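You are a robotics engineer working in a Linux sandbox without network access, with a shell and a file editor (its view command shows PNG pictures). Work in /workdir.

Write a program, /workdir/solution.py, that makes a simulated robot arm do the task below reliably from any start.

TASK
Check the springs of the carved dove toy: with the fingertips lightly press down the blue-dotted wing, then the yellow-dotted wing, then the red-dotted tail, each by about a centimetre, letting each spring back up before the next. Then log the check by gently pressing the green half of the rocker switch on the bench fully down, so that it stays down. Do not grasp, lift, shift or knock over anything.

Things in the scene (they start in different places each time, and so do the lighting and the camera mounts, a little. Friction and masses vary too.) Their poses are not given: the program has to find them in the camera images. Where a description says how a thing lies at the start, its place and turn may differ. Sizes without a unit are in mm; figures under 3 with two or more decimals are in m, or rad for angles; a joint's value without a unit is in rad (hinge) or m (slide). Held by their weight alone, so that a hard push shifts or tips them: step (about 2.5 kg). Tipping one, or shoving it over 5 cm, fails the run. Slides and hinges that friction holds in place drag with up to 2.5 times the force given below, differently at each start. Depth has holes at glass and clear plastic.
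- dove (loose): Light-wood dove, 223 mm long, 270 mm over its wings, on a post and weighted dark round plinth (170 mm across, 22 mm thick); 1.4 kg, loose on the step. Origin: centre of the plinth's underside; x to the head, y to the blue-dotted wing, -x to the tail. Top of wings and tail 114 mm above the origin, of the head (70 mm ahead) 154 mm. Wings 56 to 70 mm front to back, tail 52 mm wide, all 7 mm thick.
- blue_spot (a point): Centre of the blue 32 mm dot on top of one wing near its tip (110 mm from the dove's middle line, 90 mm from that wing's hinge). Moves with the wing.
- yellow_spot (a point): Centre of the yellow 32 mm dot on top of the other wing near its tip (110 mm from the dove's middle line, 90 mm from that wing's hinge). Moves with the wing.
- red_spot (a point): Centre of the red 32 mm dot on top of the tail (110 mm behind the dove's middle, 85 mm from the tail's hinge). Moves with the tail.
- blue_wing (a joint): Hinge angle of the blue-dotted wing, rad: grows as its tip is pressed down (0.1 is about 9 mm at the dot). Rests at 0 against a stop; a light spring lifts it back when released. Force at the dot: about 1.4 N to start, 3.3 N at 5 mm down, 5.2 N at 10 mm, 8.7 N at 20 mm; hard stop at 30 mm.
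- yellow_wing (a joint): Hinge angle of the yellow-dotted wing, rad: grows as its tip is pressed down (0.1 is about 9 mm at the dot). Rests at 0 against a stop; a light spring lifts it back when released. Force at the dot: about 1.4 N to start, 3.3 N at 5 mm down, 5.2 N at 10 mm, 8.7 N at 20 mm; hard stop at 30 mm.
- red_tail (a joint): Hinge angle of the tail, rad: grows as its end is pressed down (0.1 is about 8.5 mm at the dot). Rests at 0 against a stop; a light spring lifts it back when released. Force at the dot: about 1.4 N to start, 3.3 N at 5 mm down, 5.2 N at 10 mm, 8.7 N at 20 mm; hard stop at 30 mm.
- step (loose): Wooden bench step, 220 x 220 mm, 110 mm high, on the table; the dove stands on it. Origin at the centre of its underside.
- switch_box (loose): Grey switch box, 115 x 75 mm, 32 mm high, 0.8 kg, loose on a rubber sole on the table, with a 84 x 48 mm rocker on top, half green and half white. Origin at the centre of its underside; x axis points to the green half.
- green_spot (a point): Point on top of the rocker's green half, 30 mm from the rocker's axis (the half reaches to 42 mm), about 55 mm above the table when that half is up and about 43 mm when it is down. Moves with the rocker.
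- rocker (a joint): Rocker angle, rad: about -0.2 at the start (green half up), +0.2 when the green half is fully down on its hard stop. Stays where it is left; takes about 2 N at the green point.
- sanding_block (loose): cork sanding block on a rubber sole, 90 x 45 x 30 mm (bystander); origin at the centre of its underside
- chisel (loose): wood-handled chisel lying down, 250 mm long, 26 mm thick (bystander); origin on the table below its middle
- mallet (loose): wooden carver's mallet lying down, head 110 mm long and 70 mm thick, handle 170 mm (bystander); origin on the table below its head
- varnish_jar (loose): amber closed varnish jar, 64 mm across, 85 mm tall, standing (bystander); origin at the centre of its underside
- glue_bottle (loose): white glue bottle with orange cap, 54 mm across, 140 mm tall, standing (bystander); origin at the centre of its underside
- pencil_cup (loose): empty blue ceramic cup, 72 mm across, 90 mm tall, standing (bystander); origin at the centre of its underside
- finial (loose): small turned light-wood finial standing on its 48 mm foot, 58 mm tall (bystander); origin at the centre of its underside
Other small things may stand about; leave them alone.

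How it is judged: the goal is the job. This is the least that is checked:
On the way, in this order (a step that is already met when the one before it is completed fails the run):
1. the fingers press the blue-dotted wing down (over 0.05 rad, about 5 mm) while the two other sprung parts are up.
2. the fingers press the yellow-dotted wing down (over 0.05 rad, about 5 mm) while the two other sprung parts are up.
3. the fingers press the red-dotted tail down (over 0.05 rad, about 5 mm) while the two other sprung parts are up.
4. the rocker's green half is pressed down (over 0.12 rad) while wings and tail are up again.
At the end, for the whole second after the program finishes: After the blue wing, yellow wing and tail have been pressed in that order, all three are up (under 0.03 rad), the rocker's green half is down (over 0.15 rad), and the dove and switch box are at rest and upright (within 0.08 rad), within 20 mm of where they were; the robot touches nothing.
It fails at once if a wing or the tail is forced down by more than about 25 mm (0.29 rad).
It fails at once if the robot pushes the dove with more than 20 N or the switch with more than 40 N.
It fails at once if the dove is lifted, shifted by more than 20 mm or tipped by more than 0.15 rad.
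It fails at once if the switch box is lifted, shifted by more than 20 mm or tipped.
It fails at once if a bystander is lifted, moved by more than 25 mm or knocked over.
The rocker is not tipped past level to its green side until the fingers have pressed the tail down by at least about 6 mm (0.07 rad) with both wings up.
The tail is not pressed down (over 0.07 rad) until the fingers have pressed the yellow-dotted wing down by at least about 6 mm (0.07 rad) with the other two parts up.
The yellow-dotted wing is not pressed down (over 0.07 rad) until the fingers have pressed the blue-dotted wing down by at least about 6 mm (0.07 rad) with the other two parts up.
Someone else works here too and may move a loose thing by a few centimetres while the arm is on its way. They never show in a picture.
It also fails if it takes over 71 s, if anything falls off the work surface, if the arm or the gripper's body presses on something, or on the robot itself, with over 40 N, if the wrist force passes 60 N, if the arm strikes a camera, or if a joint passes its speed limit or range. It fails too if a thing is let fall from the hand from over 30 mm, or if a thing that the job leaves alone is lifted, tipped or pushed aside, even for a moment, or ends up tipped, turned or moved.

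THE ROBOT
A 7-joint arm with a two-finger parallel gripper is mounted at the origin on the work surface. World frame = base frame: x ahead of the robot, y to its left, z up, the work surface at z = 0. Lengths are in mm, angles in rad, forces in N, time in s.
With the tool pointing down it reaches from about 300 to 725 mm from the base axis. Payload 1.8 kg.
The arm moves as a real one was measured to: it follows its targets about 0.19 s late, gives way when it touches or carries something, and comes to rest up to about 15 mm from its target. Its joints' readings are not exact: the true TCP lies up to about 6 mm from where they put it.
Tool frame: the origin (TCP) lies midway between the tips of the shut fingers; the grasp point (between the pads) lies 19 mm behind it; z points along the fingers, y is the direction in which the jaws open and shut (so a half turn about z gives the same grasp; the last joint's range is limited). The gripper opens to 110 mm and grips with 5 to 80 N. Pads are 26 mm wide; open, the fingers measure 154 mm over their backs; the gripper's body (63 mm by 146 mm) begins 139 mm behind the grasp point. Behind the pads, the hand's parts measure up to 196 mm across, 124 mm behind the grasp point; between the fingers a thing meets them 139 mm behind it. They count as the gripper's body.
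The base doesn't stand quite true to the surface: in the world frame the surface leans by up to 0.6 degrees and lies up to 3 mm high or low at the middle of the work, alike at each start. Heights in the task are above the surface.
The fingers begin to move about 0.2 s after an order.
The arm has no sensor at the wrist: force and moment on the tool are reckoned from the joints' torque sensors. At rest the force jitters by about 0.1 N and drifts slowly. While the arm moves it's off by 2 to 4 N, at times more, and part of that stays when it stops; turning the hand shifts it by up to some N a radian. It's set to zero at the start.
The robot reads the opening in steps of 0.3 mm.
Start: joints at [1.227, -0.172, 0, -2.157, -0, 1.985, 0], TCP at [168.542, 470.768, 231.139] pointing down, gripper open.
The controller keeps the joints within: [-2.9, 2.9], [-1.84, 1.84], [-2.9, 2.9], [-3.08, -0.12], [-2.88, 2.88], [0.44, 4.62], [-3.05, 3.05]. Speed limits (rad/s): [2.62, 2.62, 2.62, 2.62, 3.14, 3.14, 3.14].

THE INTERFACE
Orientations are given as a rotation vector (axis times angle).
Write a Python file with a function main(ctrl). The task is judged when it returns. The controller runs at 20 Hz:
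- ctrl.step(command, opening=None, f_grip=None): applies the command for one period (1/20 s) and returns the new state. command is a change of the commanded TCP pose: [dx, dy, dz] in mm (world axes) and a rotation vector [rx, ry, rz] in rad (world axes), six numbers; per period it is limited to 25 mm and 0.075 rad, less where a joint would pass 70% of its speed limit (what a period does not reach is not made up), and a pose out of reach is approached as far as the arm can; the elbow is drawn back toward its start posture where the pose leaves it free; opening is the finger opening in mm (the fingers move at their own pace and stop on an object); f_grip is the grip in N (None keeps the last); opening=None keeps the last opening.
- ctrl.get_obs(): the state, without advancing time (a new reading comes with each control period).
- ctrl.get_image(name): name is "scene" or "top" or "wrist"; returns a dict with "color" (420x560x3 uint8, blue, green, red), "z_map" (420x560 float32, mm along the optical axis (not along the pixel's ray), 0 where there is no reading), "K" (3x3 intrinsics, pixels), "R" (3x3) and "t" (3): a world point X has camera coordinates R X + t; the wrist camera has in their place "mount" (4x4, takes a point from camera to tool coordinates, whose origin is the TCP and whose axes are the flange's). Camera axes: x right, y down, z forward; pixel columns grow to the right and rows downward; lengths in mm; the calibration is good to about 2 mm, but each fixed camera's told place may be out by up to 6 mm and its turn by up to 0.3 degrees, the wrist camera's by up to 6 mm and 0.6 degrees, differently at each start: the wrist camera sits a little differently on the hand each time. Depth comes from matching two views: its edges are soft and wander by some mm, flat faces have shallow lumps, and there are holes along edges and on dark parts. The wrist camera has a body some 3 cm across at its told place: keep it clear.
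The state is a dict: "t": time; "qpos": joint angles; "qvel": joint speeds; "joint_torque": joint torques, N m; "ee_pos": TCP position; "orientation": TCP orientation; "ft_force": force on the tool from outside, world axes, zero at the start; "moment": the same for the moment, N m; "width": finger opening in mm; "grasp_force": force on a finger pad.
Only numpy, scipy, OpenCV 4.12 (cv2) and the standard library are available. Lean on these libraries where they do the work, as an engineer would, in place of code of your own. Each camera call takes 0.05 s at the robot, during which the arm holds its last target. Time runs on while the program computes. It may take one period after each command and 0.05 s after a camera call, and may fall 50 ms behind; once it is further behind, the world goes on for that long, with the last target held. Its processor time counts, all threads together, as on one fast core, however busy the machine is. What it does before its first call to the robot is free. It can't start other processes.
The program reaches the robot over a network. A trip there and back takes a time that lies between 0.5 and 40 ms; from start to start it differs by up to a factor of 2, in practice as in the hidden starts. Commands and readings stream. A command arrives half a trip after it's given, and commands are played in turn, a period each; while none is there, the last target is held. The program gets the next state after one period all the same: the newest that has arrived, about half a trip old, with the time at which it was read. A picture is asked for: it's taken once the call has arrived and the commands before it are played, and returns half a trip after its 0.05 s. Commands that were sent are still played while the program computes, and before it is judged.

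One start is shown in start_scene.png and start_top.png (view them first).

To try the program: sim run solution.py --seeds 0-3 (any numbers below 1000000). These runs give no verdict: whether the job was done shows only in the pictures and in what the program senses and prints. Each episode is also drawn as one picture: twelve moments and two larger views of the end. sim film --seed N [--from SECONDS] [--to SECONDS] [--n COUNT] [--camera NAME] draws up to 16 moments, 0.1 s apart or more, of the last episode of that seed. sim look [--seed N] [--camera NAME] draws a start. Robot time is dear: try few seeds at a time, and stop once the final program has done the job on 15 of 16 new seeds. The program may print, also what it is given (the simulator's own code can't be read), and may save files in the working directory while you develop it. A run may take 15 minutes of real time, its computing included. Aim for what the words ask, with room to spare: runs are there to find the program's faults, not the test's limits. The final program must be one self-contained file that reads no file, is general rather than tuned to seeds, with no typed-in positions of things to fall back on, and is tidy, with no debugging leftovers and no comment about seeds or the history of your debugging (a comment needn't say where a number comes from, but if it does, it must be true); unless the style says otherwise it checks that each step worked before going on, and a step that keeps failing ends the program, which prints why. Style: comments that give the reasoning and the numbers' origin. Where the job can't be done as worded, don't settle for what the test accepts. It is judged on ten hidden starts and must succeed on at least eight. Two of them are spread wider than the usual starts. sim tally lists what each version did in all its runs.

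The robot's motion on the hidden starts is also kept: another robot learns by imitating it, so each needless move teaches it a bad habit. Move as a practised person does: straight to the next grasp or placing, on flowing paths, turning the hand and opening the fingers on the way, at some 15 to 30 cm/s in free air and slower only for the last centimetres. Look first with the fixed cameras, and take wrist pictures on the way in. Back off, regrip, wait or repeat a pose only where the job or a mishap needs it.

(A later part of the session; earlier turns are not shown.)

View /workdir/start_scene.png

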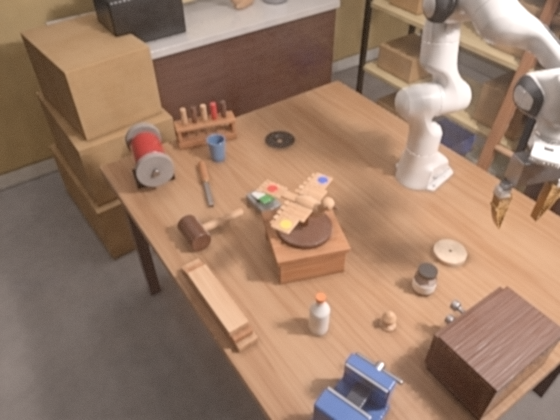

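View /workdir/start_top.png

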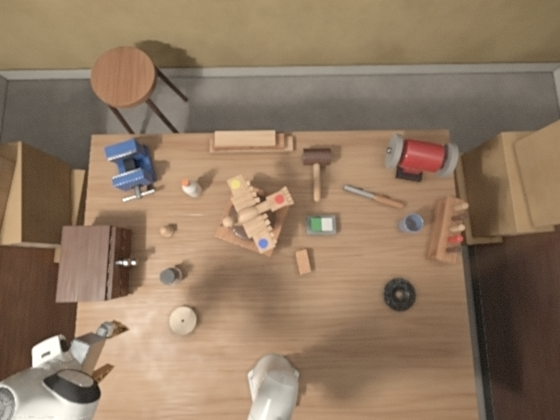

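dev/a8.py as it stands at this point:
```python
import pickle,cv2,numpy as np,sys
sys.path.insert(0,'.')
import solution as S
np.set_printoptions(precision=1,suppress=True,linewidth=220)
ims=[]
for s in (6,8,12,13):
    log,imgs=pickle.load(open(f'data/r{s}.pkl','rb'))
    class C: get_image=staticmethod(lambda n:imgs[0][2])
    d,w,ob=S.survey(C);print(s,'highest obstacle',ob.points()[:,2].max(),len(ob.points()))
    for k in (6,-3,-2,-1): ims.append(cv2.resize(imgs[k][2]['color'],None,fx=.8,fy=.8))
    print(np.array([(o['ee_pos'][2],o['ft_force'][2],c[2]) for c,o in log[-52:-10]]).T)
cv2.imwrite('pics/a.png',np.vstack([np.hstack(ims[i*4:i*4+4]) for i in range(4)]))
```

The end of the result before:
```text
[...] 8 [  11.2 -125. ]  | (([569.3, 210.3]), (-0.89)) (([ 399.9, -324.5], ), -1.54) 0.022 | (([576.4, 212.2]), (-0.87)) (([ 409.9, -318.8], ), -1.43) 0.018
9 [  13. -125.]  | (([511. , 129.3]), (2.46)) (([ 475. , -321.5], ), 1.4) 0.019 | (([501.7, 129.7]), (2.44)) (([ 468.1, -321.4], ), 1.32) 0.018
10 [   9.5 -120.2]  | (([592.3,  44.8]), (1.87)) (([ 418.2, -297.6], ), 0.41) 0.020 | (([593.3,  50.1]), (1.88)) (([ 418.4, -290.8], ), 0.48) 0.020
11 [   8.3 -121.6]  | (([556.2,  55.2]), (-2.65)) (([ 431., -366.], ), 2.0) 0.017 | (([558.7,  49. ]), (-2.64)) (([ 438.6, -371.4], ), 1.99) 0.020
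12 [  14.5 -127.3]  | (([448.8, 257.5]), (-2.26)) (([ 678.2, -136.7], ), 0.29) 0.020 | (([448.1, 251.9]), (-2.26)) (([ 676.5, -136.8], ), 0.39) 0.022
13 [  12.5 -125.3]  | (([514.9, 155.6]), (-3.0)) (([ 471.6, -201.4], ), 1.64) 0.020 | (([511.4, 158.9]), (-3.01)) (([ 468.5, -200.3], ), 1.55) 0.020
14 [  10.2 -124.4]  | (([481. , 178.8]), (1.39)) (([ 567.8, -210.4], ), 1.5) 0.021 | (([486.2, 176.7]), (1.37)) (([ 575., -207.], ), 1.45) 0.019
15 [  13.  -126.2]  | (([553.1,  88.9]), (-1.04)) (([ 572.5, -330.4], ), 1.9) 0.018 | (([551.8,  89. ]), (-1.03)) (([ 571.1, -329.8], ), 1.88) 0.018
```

```bash
cd /workdir; sim run solution.py --seeds 100-103
```

```text
seed 100: ran (17.47 s)
  peaks (forces smoothed over 0.04 s; joint_speed as a share of its limit): {'wrist_N': 8.41, 'joint_speed': 0.34}
  printed:
    blue wing: pressed 10.6 mm with 4.6 N
    blue wing: sprang back to within 0.9 mm
    yellow wing: pressed 10.9 mm with 5.6 N
    yellow wing: sprang back to within 0.3 mm
    red tail: pressed 9.4 mm with 6.3 N
    red tail: sprang back to within 0.8 mm
    switch: pressed with 7.1 N, green half stays down at 0.18 rad
    done: three springs checked and the check logged
seed 101: ran (18.29 s)
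  peaks (forces smoothed over 0.04 s; joint_speed as a share of its limit): {'wrist_N': 10.27, 'joint_speed': 0.36}
  printed:
    blue wing: pressed 10.9 mm with 7.0 N
    blue wing: sprang back to within 0.3 mm
    yellow wing: pressed 11.0 mm with 5.5 N
    yellow wing: sprang back to within 0.0 mm
    red tail: pressed 10.3 mm with 5.2 N
    red tail: sprang back to within 0.6 mm
    switch: pressed with 11.0 N, green half stays down at 0.19 rad
    done: three springs checked and the check logged
seed 102: ran (17.17 s)
  peaks (forces smoothed over 0.04 s; joint_speed as a share of its limit): {'wrist_N': 10.55, 'joint_speed': 0.34}
  printed:
    blue wing: pressed 10.3 mm with 4.9 N
    blue wing: sprang back to within 0.7 mm
    yellow wing: pressed 10.4 mm with 7.5 N
    yellow wing: sprang back to within 0.9 mm
    red tail: pressed 10.3 mm with 6.6 N
    red tail: sprang back to within 0.9 mm
    switch: pressed with 8.5 N, green half stays down at 0.22 rad
    done: three springs checked and the check logged
seed 103: ran (17.23 s)
  peaks (forces smoothed over 0.04 s; joint_speed as a share of its limit): {'wrist_N': 9.95, 'joint_speed': 0.29}
  printed:
    blue wing: pressed 9.6 mm with 5.3 N
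    blue wing: sprang back to within 1.5 mm
    yellow wing: pressed 9.7 mm with 4.8 N
    yellow wing: sprang back to within 0.5 mm
    red tail: pressed 10.1 mm with 5.9 N
    red tail: sprang back to within 0.5 mm
    switch: pressed with 7.6 N, green half stays down at 0.20 rad
    done: three springs checked and the check logged
seed 100 drawn, picture: /workdir/pics/film_38_100.png
seed 101 drawn, picture: /workdir/pics/film_38_101.png
seed 102 drawn, picture: /workdir/pics/film_38_102.png
seed 103 drawn, picture: /workdir/pics/film_38_103.png
4 run
```

View /workdir/pics/film_38_101.png

```bash
cd /workdir; sim film --seed 101 --from 3.5 --to 12.5 --n 16 --camera wrist; sim run solution.py --seeds 104-107
```

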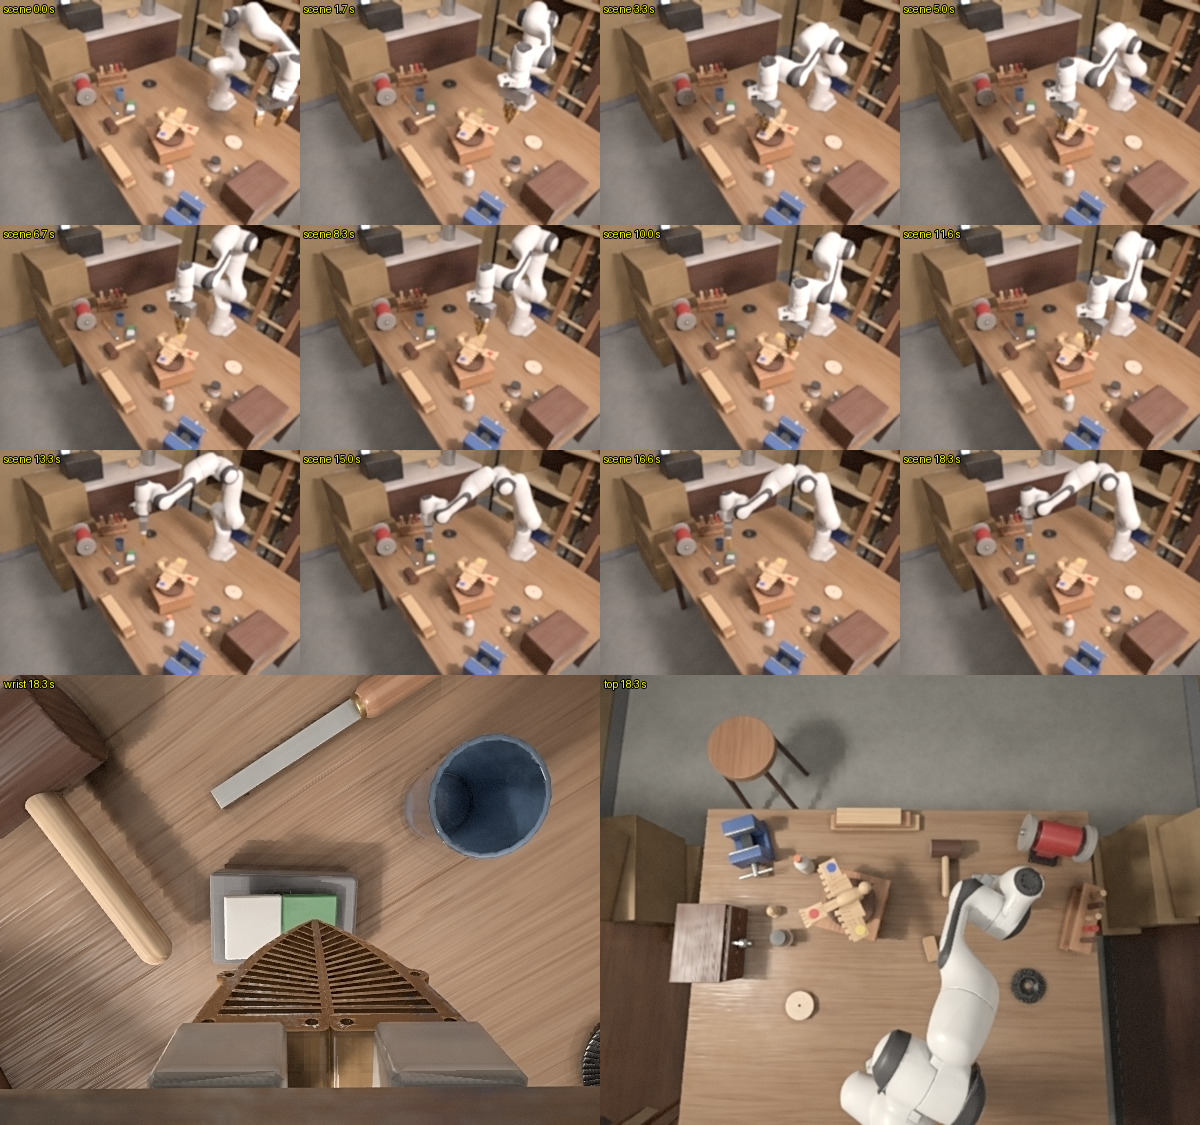

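```text
picture: /workdir/pics/part_0_101.png
seed 104: ran (17.52 s)
  peaks (forces smoothed over 0.04 s; joint_speed as a share of its limit): {'wrist_N': 8.8, 'joint_speed': 0.21}
  printed:
    blue wing: pressed 10.4 mm with 5.5 N
    blue wing: sprang back to within 0.7 mm
    yellow wing: pressed 10.5 mm with 4.2 N
    yellow wing: sprang back to within 1.9 mm
    red tail: pressed 9.7 mm with 6.3 N
    red tail: sprang back to within 1.7 mm
    switch: pressed with 7.5 N, green half stays down at 0.22 rad
    done: three springs checked and the check logged
seed 105: ran (17.81 s)
  peaks (forces smoothed over 0.04 s; joint_speed as a share of its limit): {'wrist_N': 9.16, 'joint_speed': 0.25}
  printed:
    blue wing: pressed 10.6 mm with 3.5 N
    blue wing: sprang back to within 0.7 mm
    yellow wing: pressed 10.9 mm with 5.3 N
    yellow wing: sprang back to within 0.6 mm
    red tail: pressed 10.7 mm with 6.2 N
    red tail: sprang back to within 0.0 mm
    switch: pressed with 6.7 N, green half stays down at 0.19 rad
    done: three springs checked and the check logged
seed 106: ran (18.27 s)
  peaks (forces smoothed over 0.04 s; joint_speed as a share of its limit): {'wrist_N': 9.15, 'joint_speed': 0.33}
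  printed:
    blue wing: pressed 10.3 mm with 5.3 N
    blue wing: sprang back to within 0.3 mm
    yellow wing: pressed 10.1 mm with 6.4 N
    yellow wing: sprang back to within 2.8 mm
    red tail: pressed 10.1 mm with 5.0 N
    red tail: sprang back to within 1.3 mm
    switch: pressed with 4.5 N, green half stays down at 0.19 rad
    done: three springs checked and the check logged
seed 107: ran (17.85 s)
  peaks (forces smoothed over 0.04 s; joint_speed as a share of its limit): {'wrist_N': 6.9, 'joint_speed': 0.2}
  printed:
    blue wing: pressed 10.9 mm with 4.1 N
    blue wing: sprang back to within 1.0 mm
    yellow wing: pressed 9.8 mm with 5.9 N
    yellow wing: sprang back to within 0.1 mm
    red tail: pressed 10.3 mm with 7.3 N
    red tail: sprang back to within 0.3 mm
    switch: pressed with 5.3 N, green half stays down at 0.19 rad
    done: three springs checked and the check logged
seed 104 drawn, picture: /workdir/pics/film_42_104.png
seed 105 drawn, picture: /workdir/pics/film_42_105.png
seed 106 drawn, picture: /workdir/pics/film_42_106.png
seed 107 drawn, picture: /workdir/pics/film_42_107.png
4 run
```

View /workdir/pics/part_0_101.png

```bash
cd /workdir; sim run solution.py --seeds 108-111 | grep -v drawn
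```

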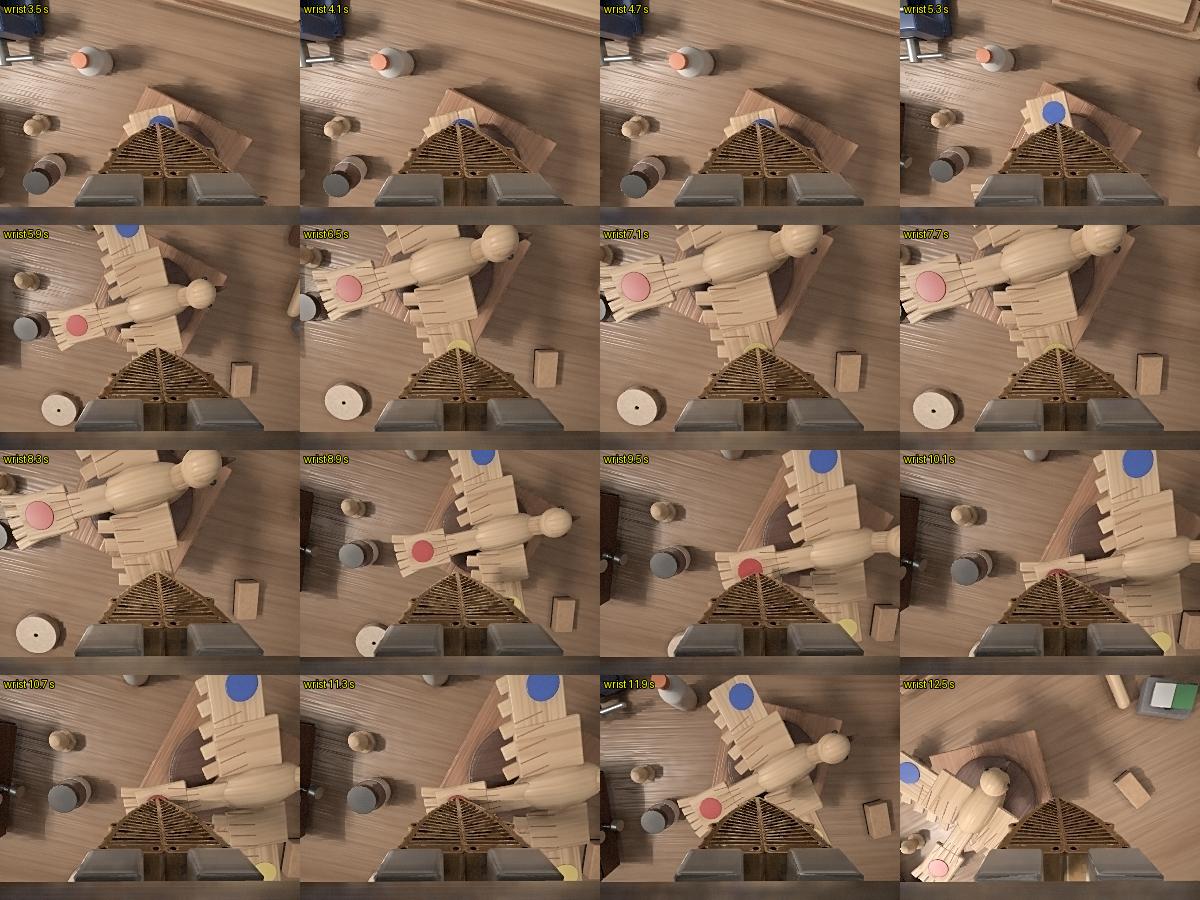

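```text
seed 108: ran (17.31 s)
  peaks (forces smoothed over 0.04 s; joint_speed as a share of its limit): {'wrist_N': 8.79, 'joint_speed': 0.27}
  printed:
    blue wing: pressed 11.4 mm with 5.4 N
    blue wing: sprang back to within 0.7 mm
    yellow wing: pressed 10.0 mm with 6.0 N
    yellow wing: sprang back to within 0.1 mm
    red tail: pressed 10.0 mm with 7.1 N
    red tail: sprang back to within 0.6 mm
    switch: pressed with 6.8 N, green half stays down at 0.19 rad
    done: three springs checked and the check logged
seed 109: ran (17.88 s)
  peaks (forces smoothed over 0.04 s; joint_speed as a share of its limit): {'wrist_N': 11.73, 'joint_speed': 0.27}
  printed:
    blue wing: pressed 10.3 mm with 4.1 N
    blue wing: sprang back to within 0.6 mm
    yellow wing: pressed 10.0 mm with 8.6 N
    yellow wing: sprang back to within 0.4 mm
    red tail: pressed 9.7 mm with 5.2 N
    red tail: sprang back to within 0.1 mm
    switch: pressed with 10.6 N, green half stays down at 0.22 rad
    done: three springs checked and the check logged
seed 110: ran (16.91 s)
  peaks (forces smoothed over 0.04 s; joint_speed as a share of its limit): {'wrist_N': 7.42, 'joint_speed': 0.34}
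  printed:
    blue wing: pressed 10.2 mm with 6.5 N
    blue wing: sprang back to within 0.4 mm
    yellow wing: pressed 10.6 mm with 7.0 N
    yellow wing: sprang back to within 0.8 mm
    red tail: pressed 10.5 mm with 6.7 N
    red tail: sprang back to within 0.4 mm
    switch: pressed with 6.3 N, green half stays down at 0.20 rad
    done: three springs checked and the check logged
seed 111: ran (17.72 s)
  peaks (forces smoothed over 0.04 s; joint_speed as a share of its limit): {'wrist_N': 8.24, 'joint_speed': 0.36}
  printed:
    blue wing: pressed 10.4 mm with 3.8 N
    blue wing: sprang back to within 1.4 mm
    yellow wing: pressed 10.1 mm with 6.6 N
    yellow wing: sprang back to within 0.8 mm
    red tail: pressed 9.5 mm with 5.9 N
    red tail: sprang back to within 0.2 mm
    switch: pressed with 8.6 N, green half stays down at 0.19 rad
    done: three springs checked and the check logged
4 run
```

```bash
cd /workdir; sim run solution.py --seeds 112-115 | grep -v drawn; python3 - <<'E'
import cv2,glob,numpy as np
t=[]
for s in range(100,116):
    im=cv2.imread(sorted(glob.glob(f'pics/film_*_{s}.png'))[-1])
    a,b=im[60:225,60:260],im[510:675,960:1160]
    w=cv2.resize(im[820:1020,180:460],(231,165));r=np.hstack([a,b,w]).copy();cv2.putText(r,str(s),(2,160),0,.6,(255,255,255),2);t.append(r)
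t+=[t[0]*0]*2
cv2.imwrite('pics/a.png',np.vstack([np.hstack(t[i*3:i*3+3]) for i in range(6)]))
E
sim tally
```

View /workdir/pics/a.png

```text
seed 112: ran (18.17 s)
  peaks (forces smoothed over 0.04 s; joint_speed as a share of its limit): {'wrist_N': 11.64, 'joint_speed': 0.32}
  printed:
    blue wing: pressed 10.5 mm with 6.5 N
    blue wing: sprang back to within 0.2 mm
    yellow wing: pressed 10.3 mm with 7.3 N
    yellow wing: sprang back to within 1.2 mm
    red tail: pressed 10.2 mm with 6.0 N
    red tail: sprang back to within 0.3 mm
    switch: pressed with 9.8 N, green half stays down at 0.22 rad
    done: three springs checked and the check logged
seed 113: ran (18.57 s)
  peaks (forces smoothed over 0.04 s; joint_speed as a share of its limit): {'wrist_N': 6.96, 'joint_speed': 0.33}
  printed:
    blue wing: pressed 10.2 mm with 4.4 N
    blue wing: sprang back to within 0.4 mm
    yellow wing: pressed 10.3 mm with 5.8 N
    yellow wing: sprang back to within 1.8 mm
    red tail: pressed 9.5 mm with 4.8 N
    red tail: sprang back to within 0.6 mm
    switch: pressed with 5.5 N, green half stays down at 0.22 rad
    done: three springs checked and the check logged
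seed 114: ran (17.27 s)
  peaks (forces smoothed over 0.04 s; joint_speed as a share of its limit): {'wrist_N': 9.6, 'joint_speed': 0.34}
  printed:
    blue wing: pressed 9.9 mm with 4.3 N
    blue wing: sprang back to within 0.6 mm
    yellow wing: pressed 10.5 mm with 5.5 N
    yellow wing: sprang back to within 1.3 mm
    red tail: pressed 10.3 mm with 6.4 N
    red tail: sprang back to within 0.2 mm
    switch: pressed with 8.1 N, green half stays down at 0.22 rad
    done: three springs checked and the check logged
seed 115: ran (18.28 s)
  peaks (forces smoothed over 0.04 s; joint_speed as a share of its limit): {'wrist_N': 9.37, 'joint_speed': 0.28}
  printed:
    blue wing: pressed 10.3 mm with 3.7 N
    blue wing: sprang back to within 0.3 mm
    yellow wing: pressed 9.7 mm with 7.0 N
    yellow wing: sprang back to within 0.0 mm
    red tail: pressed 10.1 mm with 6.5 N
    red tail: sprang back to within 0.0 mm
    switch: pressed with 6.9 N, green half stays down at 0.20 rad
    done: three springs checked and the check logged
4 run
version 1, dev/cap.py: 2 runs, on seeds 0-1; peak wrist force 0 N, highest fall 0 mm, largest shift of a thing to be left alone 0 mm
version 2, dev/cap.py: 16 runs, on seeds 0-15; peak wrist force 0 N, highest fall 0 mm, largest shift of a thing to be left alone 0 mm
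version 3, dev/probe.py: 1 runs, on seeds 0; peak wrist force 10 N, highest fall 0 mm, largest shift of a thing to be left alone 0 mm
version 4, dev/wrap.py: 1 runs, on seeds 0; peak wrist force 8 N, highest fall 0 mm, largest shift of a thing to be left alone 0 mm
version 5, dev/wrap.py: 13 runs, on seeds 1-3,5-8,10,12-14; peak wrist force 12 N, highest fall 0 mm, largest shift of a thing to be left alone 1 mm
version 6, dev/inject.py: 1 runs, on seeds 8; peak wrist force 10 N, highest fall 0 mm, largest shift of a thing to be left alone 0 mm
version 7, solution.py as it stands: 16 runs, on seeds 100-115; peak wrist force 12 N, highest fall 0 mm, largest shift of a thing to be left alone 1 mm
```

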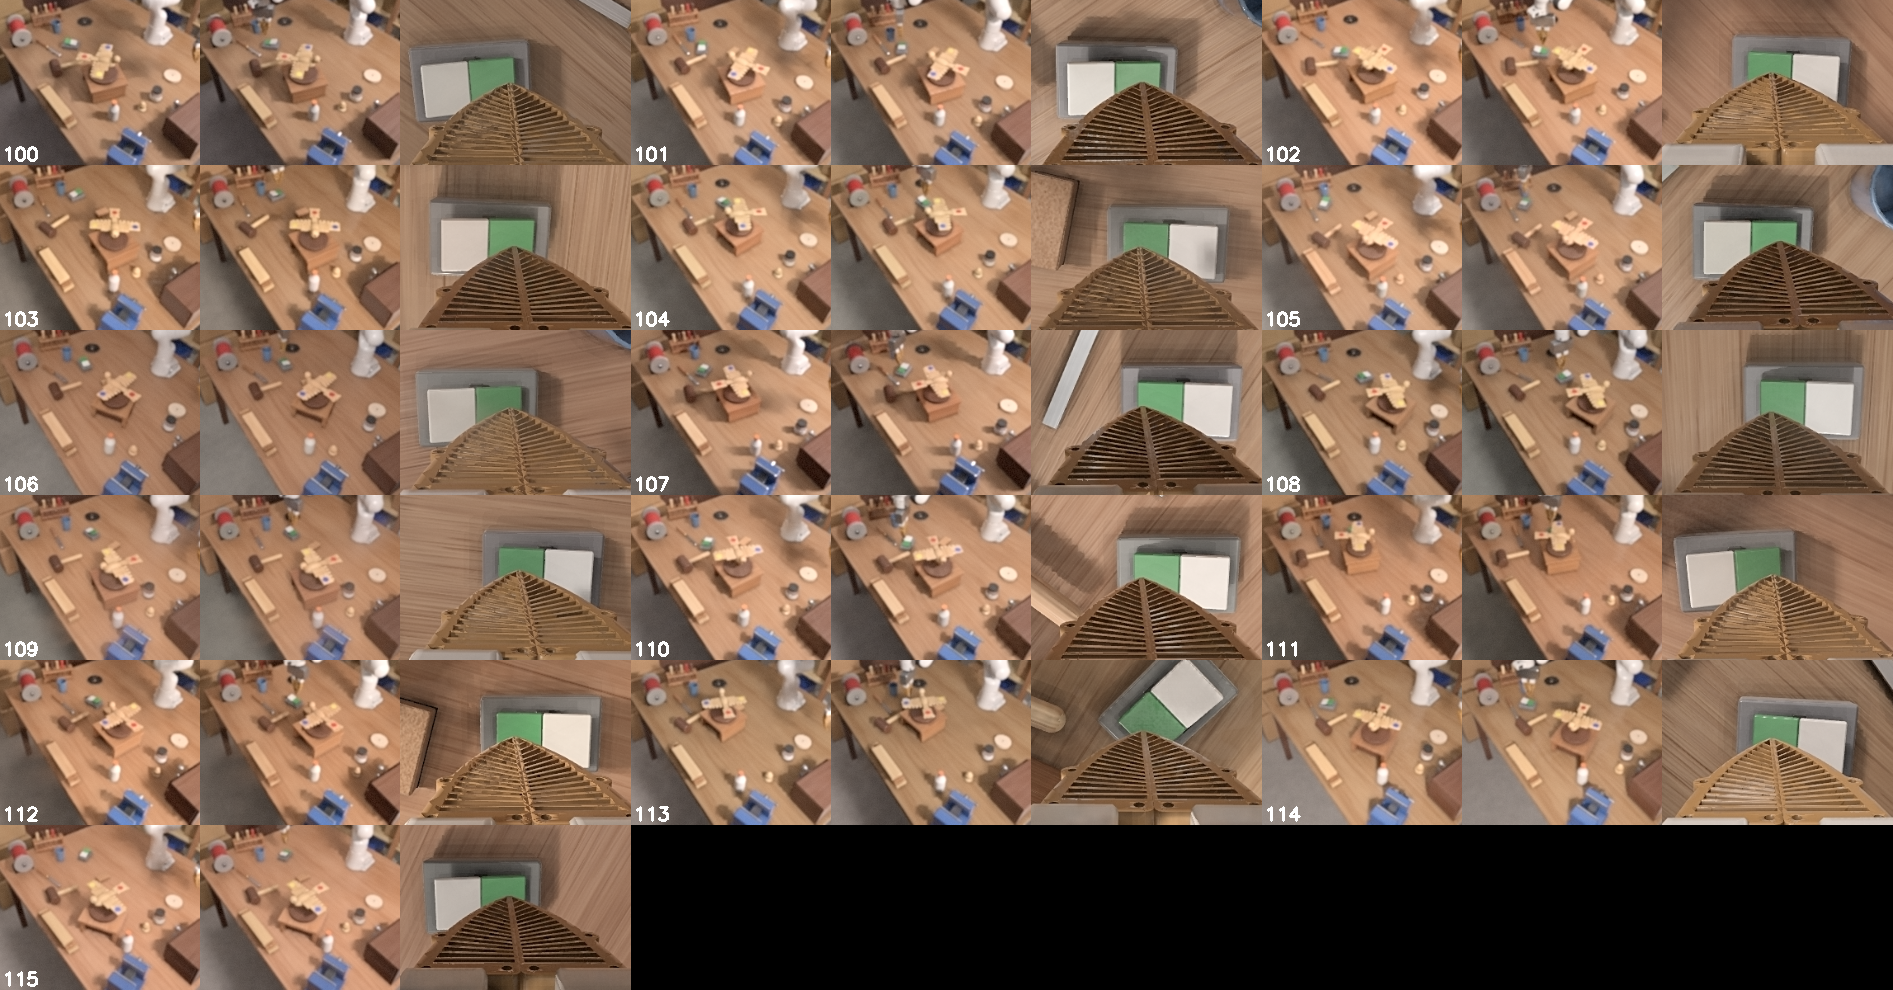

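```bash
cd /workdir; sim film --seed 113 --from 12.4 --to 17.2 --n 12 --camera wrist; sim film --seed 113 --from 12.4 --to 17.2 --n 8 --camera top; ls -t pics | head -3; python3 - <<'E'
import cv2,glob,os,numpy as np
f=sorted(glob.glob('pics/part_*113.png'),key=os.path.getmtime);ims=[cv2.imread(x) for x in f];print(f,[i.shape for i in ims]);cv2.imwrite('pics/a.png',np.vstack(ims))
E
rm -rf __pycache__ dev/__pycache__; grep -n -i 'seed\|open(\|debug' solution.py
```

View /workdir/pics/a.png

```text
picture: /workdir/pics/part_1_113.png
picture: /workdir/pics/part_2_113.png
part_2_113.png
part_1_113.png
a.png
['pics/part_1_113.png', 'pics/part_2_113.png'] [(675, 1200, 3), (900, 1200, 3)]
```

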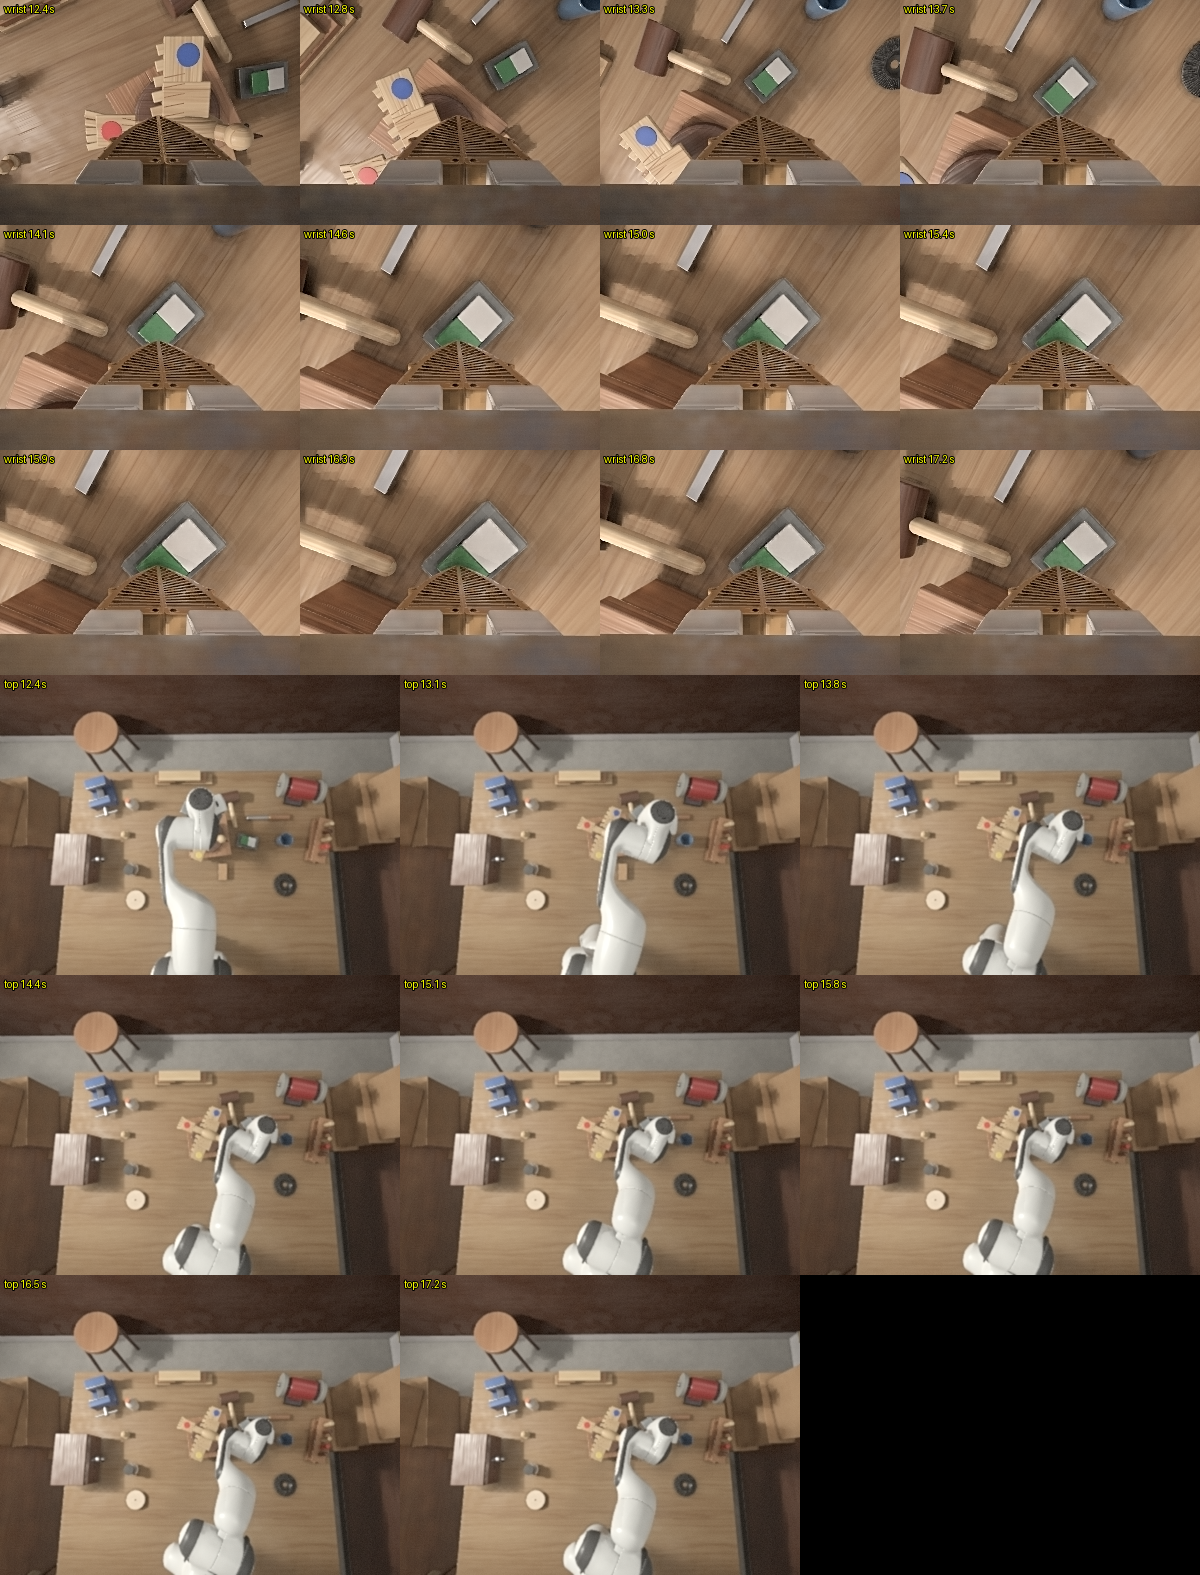

